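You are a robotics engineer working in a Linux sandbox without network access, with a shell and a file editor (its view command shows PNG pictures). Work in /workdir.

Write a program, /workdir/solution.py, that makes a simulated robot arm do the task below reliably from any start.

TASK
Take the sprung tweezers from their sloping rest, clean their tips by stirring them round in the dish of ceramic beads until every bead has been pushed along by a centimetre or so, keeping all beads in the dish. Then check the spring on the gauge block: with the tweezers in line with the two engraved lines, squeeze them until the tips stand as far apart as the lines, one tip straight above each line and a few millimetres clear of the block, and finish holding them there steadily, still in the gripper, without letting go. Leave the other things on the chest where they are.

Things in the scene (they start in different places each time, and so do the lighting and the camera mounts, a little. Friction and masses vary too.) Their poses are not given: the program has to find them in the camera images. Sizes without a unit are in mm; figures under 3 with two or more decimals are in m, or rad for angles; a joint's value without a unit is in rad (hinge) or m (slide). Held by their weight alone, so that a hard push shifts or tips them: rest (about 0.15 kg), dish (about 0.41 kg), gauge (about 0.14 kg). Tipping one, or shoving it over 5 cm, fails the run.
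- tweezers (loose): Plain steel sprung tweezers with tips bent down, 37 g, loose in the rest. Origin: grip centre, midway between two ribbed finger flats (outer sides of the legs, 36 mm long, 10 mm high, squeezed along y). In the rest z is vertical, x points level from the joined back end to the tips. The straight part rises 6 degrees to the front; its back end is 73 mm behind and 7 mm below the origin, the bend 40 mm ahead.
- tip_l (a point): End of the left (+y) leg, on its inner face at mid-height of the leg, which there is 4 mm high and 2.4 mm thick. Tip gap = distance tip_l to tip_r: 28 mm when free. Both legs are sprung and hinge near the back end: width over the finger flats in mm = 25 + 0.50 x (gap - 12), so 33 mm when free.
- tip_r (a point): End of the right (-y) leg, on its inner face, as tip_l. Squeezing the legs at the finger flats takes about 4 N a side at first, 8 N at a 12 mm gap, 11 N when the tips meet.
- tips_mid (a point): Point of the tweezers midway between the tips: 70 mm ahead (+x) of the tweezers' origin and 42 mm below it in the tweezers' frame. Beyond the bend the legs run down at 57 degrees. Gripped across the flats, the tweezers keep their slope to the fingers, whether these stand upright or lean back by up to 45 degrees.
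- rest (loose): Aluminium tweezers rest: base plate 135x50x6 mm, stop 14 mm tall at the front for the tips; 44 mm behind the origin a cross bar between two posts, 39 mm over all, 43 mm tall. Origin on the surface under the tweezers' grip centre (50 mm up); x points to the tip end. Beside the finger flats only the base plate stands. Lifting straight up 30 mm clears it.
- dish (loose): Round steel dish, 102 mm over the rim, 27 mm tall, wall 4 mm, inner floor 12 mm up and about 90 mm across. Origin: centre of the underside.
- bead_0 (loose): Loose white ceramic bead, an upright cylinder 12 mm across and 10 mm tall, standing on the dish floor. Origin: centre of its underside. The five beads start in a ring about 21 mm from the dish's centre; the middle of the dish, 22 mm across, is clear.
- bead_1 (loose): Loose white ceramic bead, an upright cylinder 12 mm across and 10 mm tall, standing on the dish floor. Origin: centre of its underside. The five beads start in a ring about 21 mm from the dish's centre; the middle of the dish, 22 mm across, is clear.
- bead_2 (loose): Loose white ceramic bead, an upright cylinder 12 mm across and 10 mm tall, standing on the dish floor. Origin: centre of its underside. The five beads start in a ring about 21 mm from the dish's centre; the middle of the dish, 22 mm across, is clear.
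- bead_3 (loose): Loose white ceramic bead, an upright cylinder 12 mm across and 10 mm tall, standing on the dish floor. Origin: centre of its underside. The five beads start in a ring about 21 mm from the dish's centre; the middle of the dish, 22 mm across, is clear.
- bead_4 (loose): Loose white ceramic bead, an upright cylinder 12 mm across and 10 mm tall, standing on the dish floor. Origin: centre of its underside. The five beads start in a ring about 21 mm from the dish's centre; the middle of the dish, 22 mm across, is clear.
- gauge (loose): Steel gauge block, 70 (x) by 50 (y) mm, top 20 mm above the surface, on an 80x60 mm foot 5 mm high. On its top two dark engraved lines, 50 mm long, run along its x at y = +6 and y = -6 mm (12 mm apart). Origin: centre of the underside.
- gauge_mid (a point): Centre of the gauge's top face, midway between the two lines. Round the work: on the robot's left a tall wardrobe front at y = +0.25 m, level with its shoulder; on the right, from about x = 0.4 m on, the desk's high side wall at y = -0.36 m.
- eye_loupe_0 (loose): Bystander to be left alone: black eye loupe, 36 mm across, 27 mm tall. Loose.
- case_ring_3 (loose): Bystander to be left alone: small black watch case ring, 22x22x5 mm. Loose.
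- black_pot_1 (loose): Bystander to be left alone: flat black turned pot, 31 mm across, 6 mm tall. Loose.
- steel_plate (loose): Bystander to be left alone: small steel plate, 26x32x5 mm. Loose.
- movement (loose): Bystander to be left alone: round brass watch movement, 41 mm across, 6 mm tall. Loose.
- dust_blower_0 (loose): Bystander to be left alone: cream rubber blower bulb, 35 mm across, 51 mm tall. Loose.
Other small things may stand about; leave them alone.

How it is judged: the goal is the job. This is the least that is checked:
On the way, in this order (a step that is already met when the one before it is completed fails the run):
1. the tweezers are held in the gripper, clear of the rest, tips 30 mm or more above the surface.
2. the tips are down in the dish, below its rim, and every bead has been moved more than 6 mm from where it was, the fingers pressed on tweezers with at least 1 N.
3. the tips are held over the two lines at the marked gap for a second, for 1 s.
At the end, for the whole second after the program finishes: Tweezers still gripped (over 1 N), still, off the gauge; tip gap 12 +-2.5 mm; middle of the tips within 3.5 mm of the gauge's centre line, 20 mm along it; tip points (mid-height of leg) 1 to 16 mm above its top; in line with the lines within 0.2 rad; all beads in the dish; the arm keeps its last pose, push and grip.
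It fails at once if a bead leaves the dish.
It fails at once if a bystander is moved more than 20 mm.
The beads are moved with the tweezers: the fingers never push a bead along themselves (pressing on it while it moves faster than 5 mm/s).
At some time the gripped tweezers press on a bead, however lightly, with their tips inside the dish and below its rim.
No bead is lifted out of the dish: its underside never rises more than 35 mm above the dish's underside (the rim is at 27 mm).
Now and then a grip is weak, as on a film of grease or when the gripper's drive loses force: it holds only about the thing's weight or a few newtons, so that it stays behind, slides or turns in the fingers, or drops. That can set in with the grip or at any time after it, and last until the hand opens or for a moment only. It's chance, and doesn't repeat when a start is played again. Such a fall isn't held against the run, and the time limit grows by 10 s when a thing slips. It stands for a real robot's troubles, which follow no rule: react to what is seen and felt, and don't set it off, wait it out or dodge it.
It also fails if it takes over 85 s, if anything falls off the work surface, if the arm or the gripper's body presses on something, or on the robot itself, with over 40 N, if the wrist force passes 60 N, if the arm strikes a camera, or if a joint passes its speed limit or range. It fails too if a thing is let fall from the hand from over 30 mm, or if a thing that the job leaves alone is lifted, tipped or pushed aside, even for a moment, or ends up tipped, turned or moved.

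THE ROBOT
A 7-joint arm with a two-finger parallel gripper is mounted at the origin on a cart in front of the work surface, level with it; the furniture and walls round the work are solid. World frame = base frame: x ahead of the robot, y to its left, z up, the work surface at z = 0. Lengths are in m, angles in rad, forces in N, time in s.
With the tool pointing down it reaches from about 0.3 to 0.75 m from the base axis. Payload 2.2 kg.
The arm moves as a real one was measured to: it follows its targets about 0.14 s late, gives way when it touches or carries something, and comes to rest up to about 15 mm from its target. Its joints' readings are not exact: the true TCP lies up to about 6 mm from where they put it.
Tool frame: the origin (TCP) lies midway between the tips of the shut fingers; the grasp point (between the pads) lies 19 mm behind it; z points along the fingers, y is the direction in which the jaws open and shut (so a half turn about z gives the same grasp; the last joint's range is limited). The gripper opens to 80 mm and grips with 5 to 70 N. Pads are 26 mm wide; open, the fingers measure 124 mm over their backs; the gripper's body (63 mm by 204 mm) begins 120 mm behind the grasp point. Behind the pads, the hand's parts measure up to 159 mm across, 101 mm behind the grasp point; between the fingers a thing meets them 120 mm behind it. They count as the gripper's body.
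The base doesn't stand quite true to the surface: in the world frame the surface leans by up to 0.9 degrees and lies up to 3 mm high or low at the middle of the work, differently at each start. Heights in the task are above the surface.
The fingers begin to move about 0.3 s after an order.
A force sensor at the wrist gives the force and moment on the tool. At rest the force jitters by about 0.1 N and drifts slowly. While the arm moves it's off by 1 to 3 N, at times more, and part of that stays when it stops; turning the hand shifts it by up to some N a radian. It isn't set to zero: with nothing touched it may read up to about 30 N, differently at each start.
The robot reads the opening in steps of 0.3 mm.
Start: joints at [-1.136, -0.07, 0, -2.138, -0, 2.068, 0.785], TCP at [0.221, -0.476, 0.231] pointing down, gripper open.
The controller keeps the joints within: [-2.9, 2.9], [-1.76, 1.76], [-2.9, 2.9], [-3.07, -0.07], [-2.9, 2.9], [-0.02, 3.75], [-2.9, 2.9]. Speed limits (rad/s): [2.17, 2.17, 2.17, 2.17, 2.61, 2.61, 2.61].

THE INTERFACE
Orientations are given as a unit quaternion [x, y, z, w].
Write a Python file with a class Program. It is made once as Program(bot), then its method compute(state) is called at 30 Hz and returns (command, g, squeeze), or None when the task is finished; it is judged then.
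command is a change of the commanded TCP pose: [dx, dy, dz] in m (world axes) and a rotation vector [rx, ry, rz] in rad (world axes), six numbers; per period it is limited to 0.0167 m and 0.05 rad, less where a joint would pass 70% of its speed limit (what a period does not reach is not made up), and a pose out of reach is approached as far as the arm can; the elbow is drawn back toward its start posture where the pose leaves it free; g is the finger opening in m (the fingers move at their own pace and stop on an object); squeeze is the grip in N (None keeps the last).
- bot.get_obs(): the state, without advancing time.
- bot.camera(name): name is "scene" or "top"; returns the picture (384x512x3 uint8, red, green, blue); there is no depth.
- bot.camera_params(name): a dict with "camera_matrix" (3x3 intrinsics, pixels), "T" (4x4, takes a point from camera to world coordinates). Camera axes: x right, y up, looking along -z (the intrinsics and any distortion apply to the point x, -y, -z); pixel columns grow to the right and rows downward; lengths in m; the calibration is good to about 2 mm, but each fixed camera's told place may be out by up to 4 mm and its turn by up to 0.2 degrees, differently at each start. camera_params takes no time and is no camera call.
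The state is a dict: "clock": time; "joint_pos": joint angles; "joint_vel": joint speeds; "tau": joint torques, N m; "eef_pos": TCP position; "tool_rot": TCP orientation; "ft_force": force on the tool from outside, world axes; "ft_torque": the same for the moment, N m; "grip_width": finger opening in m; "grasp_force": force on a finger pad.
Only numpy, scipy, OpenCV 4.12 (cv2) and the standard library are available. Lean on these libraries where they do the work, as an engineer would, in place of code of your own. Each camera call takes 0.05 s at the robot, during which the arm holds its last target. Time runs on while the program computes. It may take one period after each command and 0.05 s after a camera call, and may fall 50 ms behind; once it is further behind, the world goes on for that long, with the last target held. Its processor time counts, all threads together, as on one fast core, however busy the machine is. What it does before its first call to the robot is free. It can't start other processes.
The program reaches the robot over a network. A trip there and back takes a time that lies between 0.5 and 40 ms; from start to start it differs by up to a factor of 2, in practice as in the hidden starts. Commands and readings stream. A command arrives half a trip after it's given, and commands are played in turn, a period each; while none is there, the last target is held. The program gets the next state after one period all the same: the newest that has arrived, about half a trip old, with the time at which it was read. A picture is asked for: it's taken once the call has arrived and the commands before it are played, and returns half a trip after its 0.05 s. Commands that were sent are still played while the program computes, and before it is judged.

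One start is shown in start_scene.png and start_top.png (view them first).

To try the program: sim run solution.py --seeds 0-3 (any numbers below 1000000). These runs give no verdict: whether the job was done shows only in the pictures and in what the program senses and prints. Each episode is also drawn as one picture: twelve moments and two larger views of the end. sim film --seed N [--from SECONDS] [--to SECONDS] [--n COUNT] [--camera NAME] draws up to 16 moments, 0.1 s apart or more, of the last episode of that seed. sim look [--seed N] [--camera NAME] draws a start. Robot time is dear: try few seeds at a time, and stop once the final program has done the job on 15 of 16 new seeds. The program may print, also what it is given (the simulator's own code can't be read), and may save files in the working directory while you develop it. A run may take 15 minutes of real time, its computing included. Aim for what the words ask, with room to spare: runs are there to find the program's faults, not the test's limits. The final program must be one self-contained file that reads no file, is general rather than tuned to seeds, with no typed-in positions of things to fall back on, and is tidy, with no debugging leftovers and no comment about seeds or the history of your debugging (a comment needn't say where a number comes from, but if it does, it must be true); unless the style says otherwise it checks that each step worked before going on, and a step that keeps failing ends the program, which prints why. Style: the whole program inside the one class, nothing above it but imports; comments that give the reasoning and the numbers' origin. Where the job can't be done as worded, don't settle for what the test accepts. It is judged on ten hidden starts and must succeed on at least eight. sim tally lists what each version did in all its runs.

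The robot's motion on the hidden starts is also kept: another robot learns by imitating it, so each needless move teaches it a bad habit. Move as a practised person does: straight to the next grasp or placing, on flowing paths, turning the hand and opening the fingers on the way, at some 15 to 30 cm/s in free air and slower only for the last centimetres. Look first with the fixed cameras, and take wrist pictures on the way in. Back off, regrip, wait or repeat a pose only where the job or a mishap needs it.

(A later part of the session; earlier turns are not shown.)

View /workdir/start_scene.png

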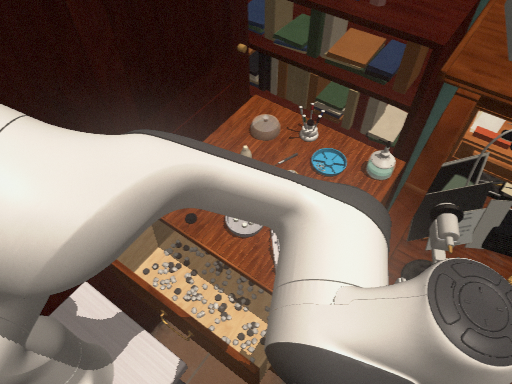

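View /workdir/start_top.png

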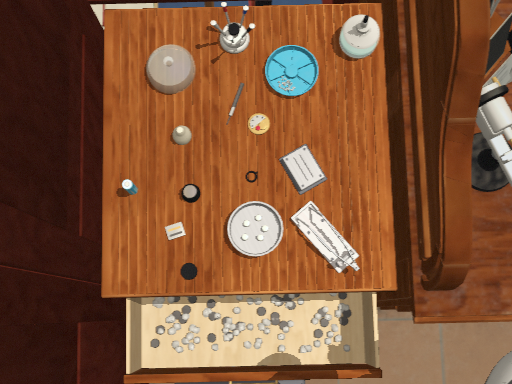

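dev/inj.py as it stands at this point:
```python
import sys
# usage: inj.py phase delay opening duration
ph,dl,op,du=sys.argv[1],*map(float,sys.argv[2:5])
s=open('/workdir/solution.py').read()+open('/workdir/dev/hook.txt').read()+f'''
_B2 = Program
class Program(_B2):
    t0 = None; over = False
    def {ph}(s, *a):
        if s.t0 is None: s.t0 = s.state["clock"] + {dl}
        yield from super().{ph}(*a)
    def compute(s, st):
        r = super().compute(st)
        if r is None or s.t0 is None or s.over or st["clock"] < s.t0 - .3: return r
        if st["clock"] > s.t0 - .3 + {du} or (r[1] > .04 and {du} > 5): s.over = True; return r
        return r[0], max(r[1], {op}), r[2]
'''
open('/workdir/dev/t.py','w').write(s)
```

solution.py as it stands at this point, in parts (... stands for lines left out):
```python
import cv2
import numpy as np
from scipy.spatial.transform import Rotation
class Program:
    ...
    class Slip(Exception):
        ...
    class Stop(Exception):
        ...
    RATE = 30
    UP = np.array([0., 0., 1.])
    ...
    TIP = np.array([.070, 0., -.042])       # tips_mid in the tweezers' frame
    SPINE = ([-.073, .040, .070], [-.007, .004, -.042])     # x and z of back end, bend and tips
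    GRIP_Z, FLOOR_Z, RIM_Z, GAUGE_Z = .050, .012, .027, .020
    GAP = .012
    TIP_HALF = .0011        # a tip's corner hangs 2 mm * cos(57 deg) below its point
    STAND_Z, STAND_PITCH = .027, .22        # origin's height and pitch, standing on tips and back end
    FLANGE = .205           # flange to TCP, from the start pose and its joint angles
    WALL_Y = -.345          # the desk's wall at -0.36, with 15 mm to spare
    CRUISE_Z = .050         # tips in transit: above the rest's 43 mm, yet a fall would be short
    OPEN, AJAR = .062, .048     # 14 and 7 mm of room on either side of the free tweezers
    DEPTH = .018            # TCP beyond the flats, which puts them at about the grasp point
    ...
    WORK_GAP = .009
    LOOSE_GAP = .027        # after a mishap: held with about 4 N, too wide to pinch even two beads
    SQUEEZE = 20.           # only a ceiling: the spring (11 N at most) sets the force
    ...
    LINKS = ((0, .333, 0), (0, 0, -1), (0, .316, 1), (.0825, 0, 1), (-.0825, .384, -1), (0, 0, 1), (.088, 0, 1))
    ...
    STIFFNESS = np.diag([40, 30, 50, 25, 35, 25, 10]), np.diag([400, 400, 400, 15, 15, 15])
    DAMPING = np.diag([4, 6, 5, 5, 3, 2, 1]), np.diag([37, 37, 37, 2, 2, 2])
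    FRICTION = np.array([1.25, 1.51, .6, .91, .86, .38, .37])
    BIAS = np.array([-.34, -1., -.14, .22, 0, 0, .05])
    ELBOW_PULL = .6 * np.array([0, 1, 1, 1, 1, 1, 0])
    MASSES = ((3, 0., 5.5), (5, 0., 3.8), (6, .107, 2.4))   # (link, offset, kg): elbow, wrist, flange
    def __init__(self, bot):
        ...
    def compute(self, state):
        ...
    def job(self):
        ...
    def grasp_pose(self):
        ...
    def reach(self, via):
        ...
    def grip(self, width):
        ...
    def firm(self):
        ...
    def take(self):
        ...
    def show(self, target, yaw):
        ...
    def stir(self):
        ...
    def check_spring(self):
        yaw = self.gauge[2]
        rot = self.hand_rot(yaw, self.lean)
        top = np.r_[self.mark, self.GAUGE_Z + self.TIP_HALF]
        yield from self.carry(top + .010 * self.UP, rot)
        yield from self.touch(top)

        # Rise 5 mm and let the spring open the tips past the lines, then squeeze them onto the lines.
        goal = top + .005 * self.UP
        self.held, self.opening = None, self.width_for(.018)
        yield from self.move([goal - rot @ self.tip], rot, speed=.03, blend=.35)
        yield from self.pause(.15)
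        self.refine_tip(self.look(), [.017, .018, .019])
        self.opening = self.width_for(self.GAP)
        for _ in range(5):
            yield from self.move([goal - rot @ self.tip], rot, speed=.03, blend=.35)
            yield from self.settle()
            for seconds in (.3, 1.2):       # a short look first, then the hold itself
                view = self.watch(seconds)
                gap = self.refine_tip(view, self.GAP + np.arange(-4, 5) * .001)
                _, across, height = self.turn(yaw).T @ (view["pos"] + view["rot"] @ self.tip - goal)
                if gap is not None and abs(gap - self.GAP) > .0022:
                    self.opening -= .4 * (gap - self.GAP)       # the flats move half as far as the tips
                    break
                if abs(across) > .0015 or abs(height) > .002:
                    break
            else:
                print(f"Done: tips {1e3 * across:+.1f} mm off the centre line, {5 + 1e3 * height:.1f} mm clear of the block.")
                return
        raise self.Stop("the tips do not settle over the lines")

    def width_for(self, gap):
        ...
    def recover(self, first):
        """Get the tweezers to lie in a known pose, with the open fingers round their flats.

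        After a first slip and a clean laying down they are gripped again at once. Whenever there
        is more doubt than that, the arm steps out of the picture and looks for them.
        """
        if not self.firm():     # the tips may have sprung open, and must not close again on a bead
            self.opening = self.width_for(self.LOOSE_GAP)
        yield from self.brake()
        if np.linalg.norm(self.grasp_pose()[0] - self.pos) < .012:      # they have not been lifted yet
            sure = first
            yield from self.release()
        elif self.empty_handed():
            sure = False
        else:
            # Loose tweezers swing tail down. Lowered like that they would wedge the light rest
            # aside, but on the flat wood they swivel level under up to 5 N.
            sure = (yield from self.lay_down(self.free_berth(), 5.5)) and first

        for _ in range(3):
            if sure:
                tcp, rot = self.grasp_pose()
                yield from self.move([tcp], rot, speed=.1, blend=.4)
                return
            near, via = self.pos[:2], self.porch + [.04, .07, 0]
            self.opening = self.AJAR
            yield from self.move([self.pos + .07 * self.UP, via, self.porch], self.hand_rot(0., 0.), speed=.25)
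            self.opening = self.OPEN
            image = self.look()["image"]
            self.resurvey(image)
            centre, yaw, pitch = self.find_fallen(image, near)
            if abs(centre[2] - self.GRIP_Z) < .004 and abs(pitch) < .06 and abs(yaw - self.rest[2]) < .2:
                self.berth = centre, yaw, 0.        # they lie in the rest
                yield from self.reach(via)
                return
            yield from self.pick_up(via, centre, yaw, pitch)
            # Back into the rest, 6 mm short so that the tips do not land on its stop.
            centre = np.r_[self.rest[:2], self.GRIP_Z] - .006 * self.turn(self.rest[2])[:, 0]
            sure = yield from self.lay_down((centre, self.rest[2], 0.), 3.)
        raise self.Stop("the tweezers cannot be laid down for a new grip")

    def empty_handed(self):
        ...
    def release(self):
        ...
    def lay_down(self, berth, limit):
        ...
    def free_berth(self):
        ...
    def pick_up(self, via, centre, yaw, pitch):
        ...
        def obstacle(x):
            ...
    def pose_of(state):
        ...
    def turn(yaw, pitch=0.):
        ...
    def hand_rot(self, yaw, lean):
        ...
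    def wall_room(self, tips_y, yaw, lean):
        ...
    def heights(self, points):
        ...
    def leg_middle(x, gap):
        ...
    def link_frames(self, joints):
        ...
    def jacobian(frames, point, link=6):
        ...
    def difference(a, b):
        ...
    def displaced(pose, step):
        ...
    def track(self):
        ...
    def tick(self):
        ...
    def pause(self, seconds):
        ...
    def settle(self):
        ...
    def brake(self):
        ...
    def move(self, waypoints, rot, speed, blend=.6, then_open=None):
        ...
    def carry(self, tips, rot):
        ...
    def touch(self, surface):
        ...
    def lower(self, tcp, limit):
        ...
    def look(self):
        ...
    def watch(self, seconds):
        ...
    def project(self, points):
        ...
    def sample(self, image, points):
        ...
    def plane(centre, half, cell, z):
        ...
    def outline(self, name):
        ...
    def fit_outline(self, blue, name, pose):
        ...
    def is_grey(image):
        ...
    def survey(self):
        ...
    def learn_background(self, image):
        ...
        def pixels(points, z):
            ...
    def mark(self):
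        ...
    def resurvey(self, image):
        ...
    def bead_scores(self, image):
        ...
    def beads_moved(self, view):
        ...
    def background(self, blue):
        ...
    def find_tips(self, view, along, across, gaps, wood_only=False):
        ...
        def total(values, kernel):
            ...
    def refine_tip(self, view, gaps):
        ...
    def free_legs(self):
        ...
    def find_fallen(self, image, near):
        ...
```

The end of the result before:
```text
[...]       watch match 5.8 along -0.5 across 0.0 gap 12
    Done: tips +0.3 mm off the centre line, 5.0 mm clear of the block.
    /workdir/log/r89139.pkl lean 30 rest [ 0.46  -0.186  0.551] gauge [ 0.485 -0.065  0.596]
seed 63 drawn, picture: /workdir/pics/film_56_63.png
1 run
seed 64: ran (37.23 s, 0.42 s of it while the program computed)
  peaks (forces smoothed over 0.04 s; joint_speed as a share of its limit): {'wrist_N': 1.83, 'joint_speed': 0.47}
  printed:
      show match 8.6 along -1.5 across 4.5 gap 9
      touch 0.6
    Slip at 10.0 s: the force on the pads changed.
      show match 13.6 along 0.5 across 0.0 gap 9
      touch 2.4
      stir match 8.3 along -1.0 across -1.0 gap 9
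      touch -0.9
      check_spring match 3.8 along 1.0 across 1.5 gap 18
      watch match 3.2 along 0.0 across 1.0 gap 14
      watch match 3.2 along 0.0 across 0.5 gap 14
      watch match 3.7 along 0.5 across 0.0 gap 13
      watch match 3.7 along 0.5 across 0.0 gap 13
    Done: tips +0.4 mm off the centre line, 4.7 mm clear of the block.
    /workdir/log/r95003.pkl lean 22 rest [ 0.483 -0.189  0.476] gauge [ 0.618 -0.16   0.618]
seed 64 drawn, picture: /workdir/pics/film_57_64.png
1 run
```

```bash
cd /workdir; python3 - <<'EOF'
import pickle,numpy as np,cv2
log,p,o=pickle.load(open('log/r7084.pkl','rb'))
for l in log:
    if 14.4<l['clock']<15.6: print(round(l['clock'],2),(np.array(l['eef_pos'])*1e3).round(0),round(l['grip_width']*1e3,1),round(l['grasp_force'],2),round(l['g']*1e3,1))
t=[]
for i in ('7084','25065','89139','95003'):
    log,p,o=pickle.load(open(f'log/r{i}.pkl','rb'))
    t.append(cv2.resize(p[-1]['top'][110:330,200:420,::-1],None,fx=3,fy=3,interpolation=cv2.INTER_CUBIC))
cv2.imwrite('pics/z.png',np.vstack([np.hstack(t[:2]),np.hstack(t[2:4])]))
EOF
```

View /workdir/pics/z.png

```text
14.42 [ 506. -134.   75.] 22.4 9.43 22.2
14.45 [ 510. -138.   75.] 22.4 9.43 22.2
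14.48 [ 515. -141.   75.] 22.4 9.43 22.2
14.52 [ 520. -145.   75.] 22.4 9.43 22.2
14.55 [ 525. -148.   75.] 22.4 9.43 22.2
14.58 [ 530. -152.   75.] 22.7 9.19 22.2
14.62 [ 534. -155.   75.] 24.1 8.03 22.2
14.65 [ 539. -159.   75.] 26.7 6.53 22.2
14.68 [ 544. -162.   75.] 29.5 4.95 22.2
14.72 [ 549. -166.   75.] 32.1 3.72 22.2
14.75 [ 553. -169.   75.] 33.2 0.65 22.2
14.78 [ 556. -171.   74.] 33.8 0.09 22.2
14.82 [ 559. -173.   74.] 34.1 0.11 22.2
14.85 [ 560. -175.   74.] 34.4 0.27 22.2
14.88 [ 561. -176.   73.] 34.4 0.18 22.2
14.92 [ 561. -176.   73.] 34.4 0.0 31.2
14.95 [ 561. -176.   73.] 34.4 0.0 31.2
14.98 [ 561. -176.   74.] 34.4 0.0 31.2
15.02 [ 561. -176.   74.] 32.9 0.0 31.2
15.05 [ 561. -176.   74.] 30.4 0.0 31.2
15.08 [ 561. -176.   75.] 27.5 0.0 31.2
15.12 [ 561. -175.   75.] 25.0 0.0 31.2
15.15 [ 561. -175.   75.] 23.6 0.0 48.0
15.18 [ 561. -175.   75.] 23.0 0.0 48.0
15.22 [ 561. -176.   75.] 22.4 0.0 48.0
15.25 [ 561. -176.   75.] 22.4 0.0 48.0
15.28 [ 561. -176.   75.] 24.1 0.0 48.0
15.32 [ 561. -176.   75.] 26.4 0.0 48.0
15.35 [ 561. -176.   76.] 28.7 0.0 48.0
15.38 [ 562. -176.   77.] 30.1 0.0 48.0
15.42 [ 562. -176.   78.] 30.7 0.0 48.0
15.45 [ 562. -176.   81.] 31.0 0.0 48.0
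15.48 [ 563. -176.   84.] 31.2 0.0 48.0
15.52 [ 563. -176.   89.] 32.7 0.0 48.0
15.55 [ 564. -176.   94.] 35.2 0.0 48.0
15.58 [ 564. -175.  100.] 38.1 0.0 48.0
```

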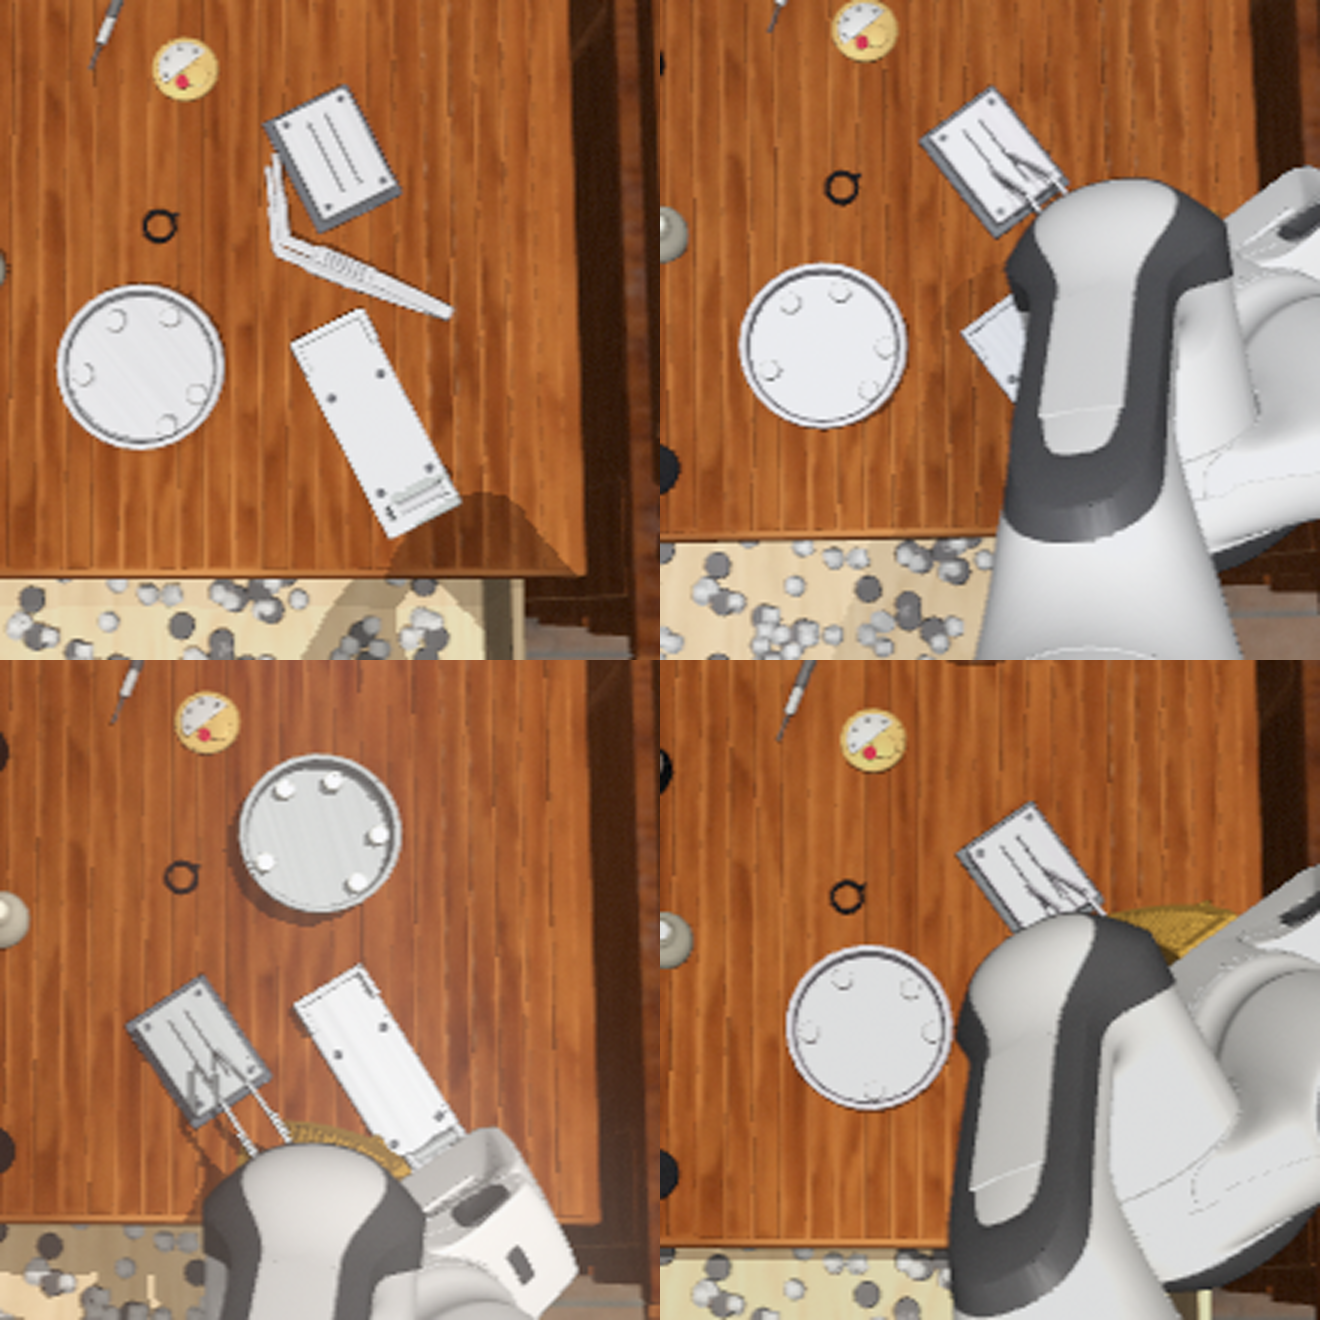

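```bash
cd /workdir; python3 - <<'EOF'
s=open('solution.py').read()
a='''        if not self.firm():     # the tips may have sprung open, and must not close again on a bead
            self.opening = self.width_for(self.LOOSE_GAP)
'''
b='''        yield from self.brake()
'''
assert a+b in s
open('solution.py','w').write(s.replace(a+b,b+a))
EOF
python3 dev/inj.py check_spring 3.2 .040 0.9; sim run dev/t.py --seeds 58; python3 dev/inj.py stir 6 .0345 50; sim run dev/t.py --seeds 59
```

```text
seed 58: ran (38.84 s, 0.5 s of it while the program computed)
  peaks (forces smoothed over 0.04 s; joint_speed as a share of its limit): {'wrist_N': 4.21, 'joint_speed': 0.69}
  printed:
      show match 2.2 along 2.0 across 2.5 gap 9
      touch 1.7
      stir match 5.1 along -3.0 across -1.0 gap 9
      touch -2.7
      check_spring match 1.8 along 3.0 across -1.0 gap 18
    Slip at 17.0 s: the fingers do not hold the spring.
      fallen [ 0.559 -0.182  0.036] 0.57 0.36
      show match 7.9 along 2.0 across -1.0 gap 9
      touch 0.3
      check_spring match 4.5 along 1.0 across 0.5 gap 17
      watch match 4.9 along 0.5 across 0.0 gap 11
      watch match 5.1 along 0.0 across 0.0 gap 11
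    Done: tips -0.3 mm off the centre line, 4.6 mm clear of the block.
    /workdir/log/r25103x.pkl lean 30 rest [ 0.457 -0.185  0.431] gauge [ 0.629 -0.139  0.533]
seed 58 drawn, picture: /workdir/pics/film_58_58.png
1 run
seed 59: ran (39.98 s, 0.39 s of it while the program computed)
  peaks (forces smoothed over 0.04 s; joint_speed as a share of its limit): {'wrist_N': 7.32, 'joint_speed': 0.69}
  printed:
      show match 7.7 along 0.5 across 1.5 gap 9
      touch -1.1
    Slip at 9.9 s: the force on the pads changed.
    Slip at 10.4 s: the tweezers fell before they could be laid down.
      fallen [ 0.451 -0.1    0.032] 0.65 0.3
      show match 8.1 along 7.5 across -0.5 gap 9
      touch -1.1
      stir match 10.0 along -2.0 across 1.5 gap 9
      touch -0.9
      check_spring match 8.1 along -2.5 across 0.5 gap 19
      watch match 8.1 along -2.5 across 0.0 gap 13
      watch match 8.3 along -2.5 across 0.0 gap 13
    Done: tips +0.5 mm off the centre line, 4.4 mm clear of the block.
    /workdir/log/r20684xx.pkl lean 29 rest [ 0.462 -0.189  0.498] gauge [ 0.607 -0.141  0.66 ]
seed 59 drawn, picture: /workdir/pics/film_59_59.png
1 run
```

```bash
cd /workdir; sed -n 1,150p solution.py; sed -n 240,365p solution.py; python3 -m pyflakes solution.py; awk 'length>120' solution.py | wc -l; grep -n -i "seed\|debug\|TODO" solution.py; for n in $(grep -oP 'def \K\w+' solution.py) ; do c=$(grep -c "\b$n\b" solution.py); [ $c -lt 2 ] && echo unused $n; done; python3 - <<'EOF'
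import pickle,numpy as np,cv2
t=[]
for i in ('25103x','20684xx'):
    log,p,o=pickle.load(open(f'log/r{i}.pkl','rb'))
    t.append(cv2.resize(p[-1]['top'][110:330,200:420,::-1],None,fx=3,fy=3,interpolation=cv2.INTER_CUBIC))
cv2.imwrite('pics/z.png',np.hstack(t))
EOF
```

View /workdir/pics/z.png

```text
import cv2
import numpy as np
from scipy.spatial.transform import Rotation


class Program:
    """Takes the tweezers, stirs the beads with them and holds them at 12 mm over the gauge.

    Camera and arm can disagree by a centimetre, and the job needs two or three millimetres. So
    all is planned for the tips, in the top camera's coordinates, and self.tip (where the tips are
    in the tool frame) soaks up the disagreement: sideways and lengthways it is measured with that
    same camera, in height by touch. The hand leans back so that the camera sees the tips past it.

    The steps are generators. They set the wanted pose (self.pos, self.rot) and finger opening and
    yield once a period; track() turns the wanted pose into a command. Units: m, rad, N, s.
    """

    class Slip(Exception):
        """The tweezers are not where they should be in the fingers, or not firm there."""

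    class Stop(Exception):
        """The job cannot be finished."""

    RATE = 30
    UP = np.array([0., 0., 1.])

    # From the task's description.
    TIP = np.array([.070, 0., -.042])       # tips_mid in the tweezers' frame
    SPINE = ([-.073, .040, .070], [-.007, .004, -.042])     # x and z of back end, bend and tips
    GRIP_Z, FLOOR_Z, RIM_Z, GAUGE_Z = .050, .012, .027, .020
    GAP = .012
    TIP_HALF = .0011        # a tip's corner hangs 2 mm * cos(57 deg) below its point
    STAND_Z, STAND_PITCH = .027, .22        # origin's height and pitch, standing on tips and back end
    FLANGE = .205           # flange to TCP, from the start pose and its joint angles

    WALL_Y = -.345          # the desk's wall at -0.36, with 15 mm to spare
    CRUISE_Z = .050         # tips in transit: above the rest's 43 mm, yet a fall would be short
    OPEN, AJAR = .062, .048     # 14 and 7 mm of room on either side of the free tweezers
    DEPTH = .018            # TCP beyond the flats, which puts them at about the grasp point
    # The tweezers are worked at a 9 mm gap. That is too narrow to catch a bead, and their flats are
    # still nearly parallel; shut, they form a wedge that a slippery grip would squeeze out.
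    WORK_GAP = .009
    LOOSE_GAP = .027        # after a mishap: held with about 4 N, too wide to pinch even two beads
    SQUEEZE = 20.           # only a ceiling: the spring (11 N at most) sets the force

    # The arm's links as modified Denavit-Hartenberg rows (a, d, sin alpha) of a Franka arm.
    LINKS = ((0, .333, 0), (0, 0, -1), (0, .316, 1), (.0825, 0, 1), (-.0825, .384, -1), (0, 0, 1), (.088, 0, 1))
    # How the arm follows its target, fitted to logged motion and torques: springs and dampers in
    # the joints and at the flange, dry friction, a steady torque, and the pull on the elbow.
    STIFFNESS = np.diag([40, 30, 50, 25, 35, 25, 10]), np.diag([400, 400, 400, 15, 15, 15])
    DAMPING = np.diag([4, 6, 5, 5, 3, 2, 1]), np.diag([37, 37, 37, 2, 2, 2])
    FRICTION = np.array([1.25, 1.51, .6, .91, .86, .38, .37])
    BIAS = np.array([-.34, -1., -.14, .22, 0, 0, .05])
    ELBOW_PULL = .6 * np.array([0, 1, 1, 1, 1, 1, 0])
    MASSES = ((3, 0., 5.5), (5, 0., 3.8), (6, .107, 2.4))   # (link, offset, kg): elbow, wrist, flange

    def __init__(self, bot):
        self.bot = bot
        self.camera = bot.camera_params("top")
        self.state = bot.get_obs()
        self.home = np.array(self.state["joint_pos"])
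        self.pos, self.rot = self.sent = self.pose_of(self.state)
        # 19 cm to the left of the start the hand has passed the desk's corner, and it still is
        # out of the top camera's view of the work.
        self.porch = self.pos + [.02, .19, 0]
        self.past = [(self.sent, np.zeros(6))] * 3
        self.trim, self.sliding = np.zeros(6), np.zeros(7)
        self.opening = self.OPEN
        self.held = None            # the pad force to be watched over, while there is one
        self.aside = 0.             # how far along tool y the camera sees the hand from its reading
        self.stirred = False
        self.steps = self.job()

    def compute(self, state):
        self.state = state
        try:
            next(self.steps)
        except StopIteration:
            return None
        except self.Stop as why:
            print(f"Stopped: {why}.")
            return None
        return self.track(), self.opening, self.SQUEEZE

    # ------------------------------------------------------------------ the job

    def job(self):
        self.survey()
        for attempt in range(4):
            try:
                if attempt:
                    yield from self.recover(first=attempt == 1)
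                else:
                    yield from self.reach(self.porch)
                yield from self.take()
                if self.stirred:
                    yield from self.show(self.mark, self.gauge[2])
                else:
                    yield from self.stir()
                yield from self.check_spring()
                return
            except self.Slip as why:
                print(f"Slip at {self.state['clock']:.1f} s: {why}.")
                self.held = None
        raise self.Stop("the tweezers keep slipping")

    def grasp_pose(self):
        """TCP and rotation for gripping the flats where the tweezers lie: self.berth."""
        centre, yaw, pitch = self.berth
        rot = self.hand_rot(yaw, self.lean + pitch)
        return centre + rot @ [0, -self.aside, self.DEPTH], rot

    def reach(self, via):
        tcp, rot = self.grasp_pose()
        route = [via, tcp + [-.06, .02, .11], tcp + .03 * self.UP, tcp]
        yield from self.move(route, rot, speed=.24, blend=.8, then_open=self.width_for(self.WORK_GAP))

    def grip(self, width):
        """Close the fingers to this width; the force with which the spring pushes back."""
        self.opening = width
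        for _ in range(round(1.5 * self.RATE)):
            yield
            if self.state["grip_width"] < self.opening + .0007:
                break
        return self.state["grasp_force"]

    def firm(self):
        """Whether the pads feel the spring alone: about 9 N at the working gap, by the task's figures."""
        return 6 < self.state["grasp_force"] < 13

    def take(self):
        # Where the tweezers' origin will be in the hand, and the hand's lean when they are level.
        self.origin, self.slope = np.array([0, self.aside, -self.DEPTH]), self.lean
        force = yield from self.grip(self.width_for(self.WORK_GAP))
        if not self.firm():
            raise self.Slip(f"the fingers feel {force:.1f} N from the spring")
        (pos, rot), (centre, yaw, pitch) = self.pose_of(self.state), self.berth
        self.tip = rot.T @ (centre + self.turn(yaw, pitch) @ self.TIP - pos)
        self.tip[1] = self.aside        # the fingers centre the tweezers, wherever they lay
        self.held = force
        if pitch:       # from the wood, first up and away from the wall, to have room to turn
            high = self.pos + .075 * self.UP
            away = [0, max(0, self.rest[1] + .03 - high[1]), 0]
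            yield from self.move([high, high + away], self.hand_rot(yaw, self.lean), speed=.17, blend=.4)

    def show(self, target, yaw):
        """Lift the tweezers and, on the way to the target, measure their tips against bare wood.

        Against the steel things they can be all but invisible. The spot is the one with the least
        detour that has only wood behind the bent ends, anything else counting as up to 40 cm.
        """The task's formula, less the 1.3 mm that the soft pads take up (measured in pictures)."""
        return .025 + .5 * (gap - .012) - .0013

    # ------------------------------------------------------------------ mishaps

    def recover(self, first):
        """Get the tweezers to lie in a known pose, with the open fingers round their flats.

        After a first slip and a clean laying down they are gripped again at once. Whenever there
        is more doubt than that, the arm steps out of the picture and looks for them.
        """
        yield from self.brake()
        if not self.firm():     # the tips may have sprung open, and must not close again on a bead
            self.opening = self.width_for(self.LOOSE_GAP)
        if np.linalg.norm(self.grasp_pose()[0] - self.pos) < .012:      # they have not been lifted yet
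            sure = first
            yield from self.release()
        elif self.empty_handed():
            sure = False
        else:
            # Loose tweezers swing tail down. Lowered like that they would wedge the light rest
            # aside, but on the flat wood they swivel level under up to 5 N.
            sure = (yield from self.lay_down(self.free_berth(), 5.5)) and first

        for _ in range(3):
            if sure:
                tcp, rot = self.grasp_pose()
                yield from self.move([tcp], rot, speed=.1, blend=.4)
                return
            near, via = self.pos[:2], self.porch + [.04, .07, 0]
            self.opening = self.AJAR
            yield from self.move([self.pos + .07 * self.UP, via, self.porch], self.hand_rot(0., 0.), speed=.25)
            self.opening = self.OPEN
            image = self.look()["image"]
            self.resurvey(image)
            centre, yaw, pitch = self.find_fallen(image, near)
            if abs(centre[2] - self.GRIP_Z) < .004 and abs(pitch) < .06 and abs(yaw - self.rest[2]) < .2:
                self.berth = centre, yaw, 0.        # they lie in the rest
                yield from self.reach(via)
                return
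            yield from self.pick_up(via, centre, yaw, pitch)
            # Back into the rest, 6 mm short so that the tips do not land on its stop.
            centre = np.r_[self.rest[:2], self.GRIP_Z] - .006 * self.turn(self.rest[2])[:, 0]
            sure = yield from self.lay_down((centre, self.rest[2], 0.), 3.)
        raise self.Stop("the tweezers cannot be laid down for a new grip")

    def empty_handed(self):
        return self.state["grasp_force"] < .1

    def release(self):
        self.opening = self.AJAR
        yield from self.pause(.6)

    def lay_down(self, berth, limit):
        """Set the tweezers down and let go; True if they went all the way down.

        A push over the limit means that they are jammed, and pressing on would roll them over.
        """
        centre, yaw, pitch = self.berth = berth
        rot = self.hand_rot(yaw, self.slope + pitch)
        tcp = centre - rot @ self.origin
        # The tail may hang 73 mm down. It must pass over the blower (51 mm) and land slowly.
        above = tcp + (.078 - centre[2]) * self.UP
        high = above[2] + .05
        for _ in self.move([np.r_[self.pos[:2], high], np.r_[tcp[:2], high], above], rot, speed=.15):
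            yield
            if self.empty_handed():
                raise self.Slip("the tweezers fell before they could be laid down")
        yield from self.lower(tcp - .002 * self.UP, limit)
        yield from self.release()
        return self.pos[2] - tcp[2] < .012

    def free_berth(self):
        """The nearest place where tweezers and fingers have 20 mm of bare wood round them, else the roomiest."""
        footprint = np.array([(x, 0) for x in np.arange(-.08, -.02, .01)]
                             + [(x, y) for x in np.arange(-.02, .081, .01) for y in (-.016, .016)]
                             + [(x, y) for x in np.arange(-.048, .013, .012) for y in (-.03, .03)])
        middle, cell = np.mean([self.rest, self.dish, self.gauge], axis=0), .004
        ground = self.plane(middle, .26, cell, 0.)
        margins = cv2.distanceTransform(np.uint8(self.sample(self.bare, ground) > .6), cv2.DIST_L2, 5) * cell
        centres = self.plane(middle, .14, cell, self.STAND_Z).reshape(-1, 3)
        # Nearer than the rest the tail might overhang the chest, whose edge is wood as well.
        centres = centres[(centres[:, 0] > self.rest[0] + .03) & (np.linalg.norm(centres[:, :2], axis=1) < .72)]
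        choices = []
        for yaw in np.arange(0, .61, .15):
            points = centres[:, None, :2] + footprint @ self.turn(yaw)[:2, :2].T
            room = margins[tuple(np.int32(np.round((points - ground[0, 0, :2]) / cell)).T)].min(0)
            room *= self.wall_room(centres[:, 1] + self.TIP[0] * np.sin(yaw), yaw, self.lean + self.STAND_PITCH) > 0
            merit = np.minimum(room, .02) - .02 * np.linalg.norm(centres - self.pos, axis=1)
            choices.append((merit.max(), room[merit.argmax()], merit.argmax(), yaw))
        _, room, index, yaw = max(choices)
        if room < .006:
            raise self.Stop("there is no room to lay the tweezers down")
        return centres[index], yaw, self.STAND_PITCH

    def pick_up(self, via, centre, yaw, pitch):
        """Grip fallen tweezers square from above."""
        # Grip where the fingers find the most room, as close to the middle of the flats as may be.
        axes = self.turn(yaw, pitch)
        sweep = np.array([(x, y, 0) for x in np.linspace(-.018, .018, 7) for y in np.linspace(-.04, .04, 17)])

        def obstacle(x):
            points = centre + (sweep + [x, 0, 0]) @ axes.T
            heights = self.heights(points)
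            heights[np.linalg.norm(points[:, :2] - self.dish[:2], axis=1) < .051] = self.RIM_Z
            return max(heights.max() + .003, (centre + axes[:, 0] * x)[2] - self.DEPTH)

        along = min(np.arange(-.018, .011, .002), key=lambda x: obstacle(x) - np.sin(pitch) * x + .2 * abs(x))
        rot = self.hand_rot(yaw, pitch)
        tcp = centre + axes[:, 0] * along + rot @ [0, -self.aside, self.DEPTH]
        # Beside the dish stay above the beads even if the fingers miss the rim.
        tcp += rot[:, 2] * min(0, tcp[2] - obstacle(along) + .004) / np.cos(pitch)
        if tcp[1] - .102 * abs(np.cos(yaw)) - .05 * abs(np.sin(yaw)) < self.WALL_Y:
            raise self.Stop("the tweezers lie too near the wall")
        above = tcp + .04 * self.UP
        yield from self.move([via, above + .06 * self.UP, above], rot, speed=.22)
        if (yield from self.lower(tcp, 2.5)):
            yield from self.move([self.state["eef_pos"] + .002 * self.UP], rot, speed=.03, blend=.2)
        self.origin, self.slope = rot.T @ (centre - self.pos), 0.
        # The open flats taper by 16 mm in 140 towards the back end.
        if (yield from self.grip(self.width_for(self.LOOSE_GAP) + 16 / 140 * min(along, 0))) < 1:
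            raise self.Slip("the fingers missed the fallen tweezers")

    # ------------------------------------------------------------------ geometry

    @staticmethod
3
unused __init__
unused compute
```

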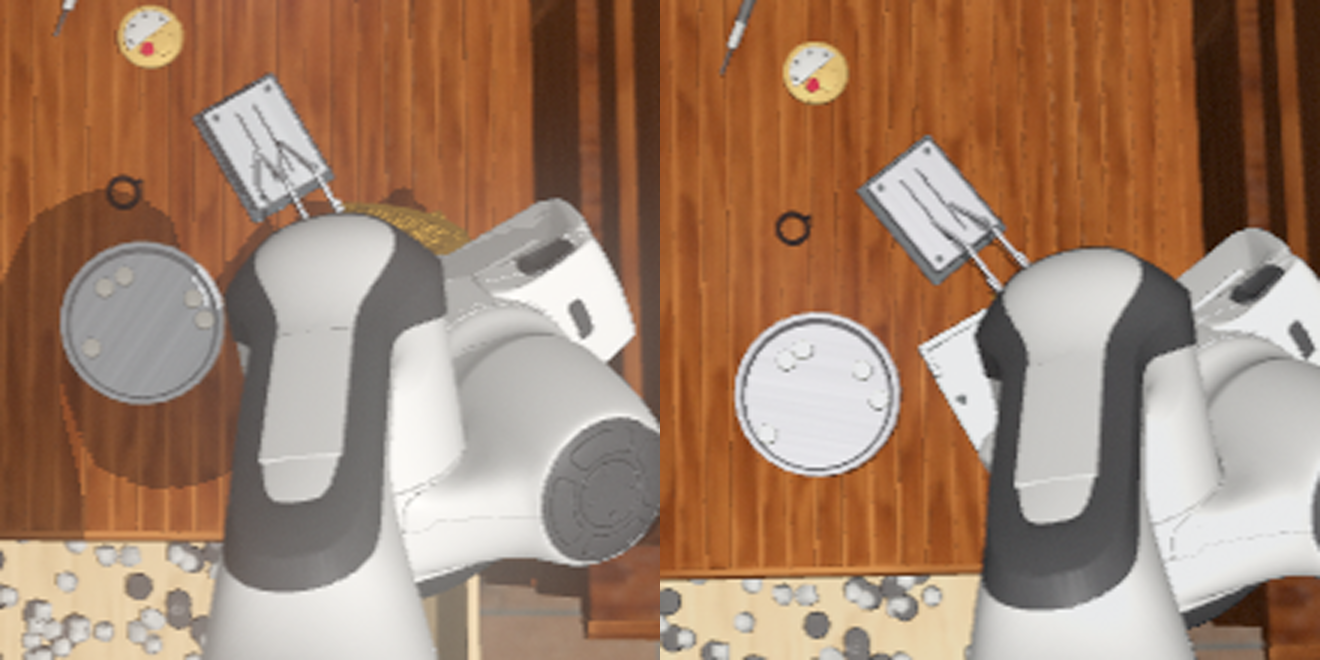

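```bash
cd /workdir; sed -i "s/    # From the task's description\.$/    # From the task's description, or worked out from it./" solution.py; python3 - <<'EOF'
s=open('solution.py').read()
a='''                print(f"Done: tips {1e3 * across:+.1f} mm off the centre line, {5 + 1e3 * height:.1f} mm clear of the block.")
'''
assert a in s
s=s.replace(a,'''                print(f"Done: tips {1e3 * across:+.1f} mm off the centre line, "
                      f"{5 + 1e3 * height:.1f} mm clear of the block.")
''')
open('solution.py','w').write(s)
EOF
md5sum solution.py; sim run solution.py --seeds 100-103
cat > dev/ends.py <<'EOF'
import sys,glob,cv2,numpy as np,os
t=[]
for s in sys.argv[1:]:
    im=cv2.imread(max(glob.glob(f'/workdir/pics/film_*_{s}.png'),key=os.path.getmtime))
    t.append(cv2.putText(cv2.resize(im[675+130:675+370,220:460],None,fx=3,fy=3,interpolation=cv2.INTER_CUBIC),s,(5,25),0,.9,(0,255,0),2))
cv2.imwrite('/workdir/pics/z.png',np.vstack([np.hstack(t[i:i+2]) for i in range(0,len(t),2)]))
EOF
python3 dev/ends.py 100 101 102 103
```

View /workdir/pics/z.png

```text
c2294eb011dbc8fabc5375452abb33f9  solution.py
seed 100: ran (20.14 s, 0.17 s of it while the program computed)
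  peaks (forces smoothed over 0.04 s; joint_speed as a share of its limit): {'wrist_N': 1.49, 'joint_speed': 0.55}
  printed:
    Done: tips +1.3 mm off the centre line, 4.9 mm clear of the block.
seed 101: ran (20.11 s, 0.23 s of it while the program computed)
  peaks (forces smoothed over 0.04 s; joint_speed as a share of its limit): {'wrist_N': 1.38, 'joint_speed': 0.51}
  printed:
    Done: tips -0.3 mm off the centre line, 5.0 mm clear of the block.
seed 102: ran (19.95 s, 0.23 s of it while the program computed)
  peaks (forces smoothed over 0.04 s; joint_speed as a share of its limit): {'wrist_N': 1.34, 'joint_speed': 0.6}
  printed:
    Done: tips -0.8 mm off the centre line, 4.7 mm clear of the block.
seed 103: ran (19.87 s, 0.23 s of it while the program computed)
  peaks (forces smoothed over 0.04 s; joint_speed as a share of its limit): {'wrist_N': 1.31, 'joint_speed': 0.48}
  printed:
    Done: tips +0.5 mm off the centre line, 4.7 mm clear of the block.
seed 100 drawn, picture: /workdir/pics/film_63_100.png
seed 101 drawn, picture: /workdir/pics/film_63_101.png
seed 102 drawn, picture: /workdir/pics/film_63_102.png
seed 103 drawn, picture: /workdir/pics/film_63_103.png
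4 run
```

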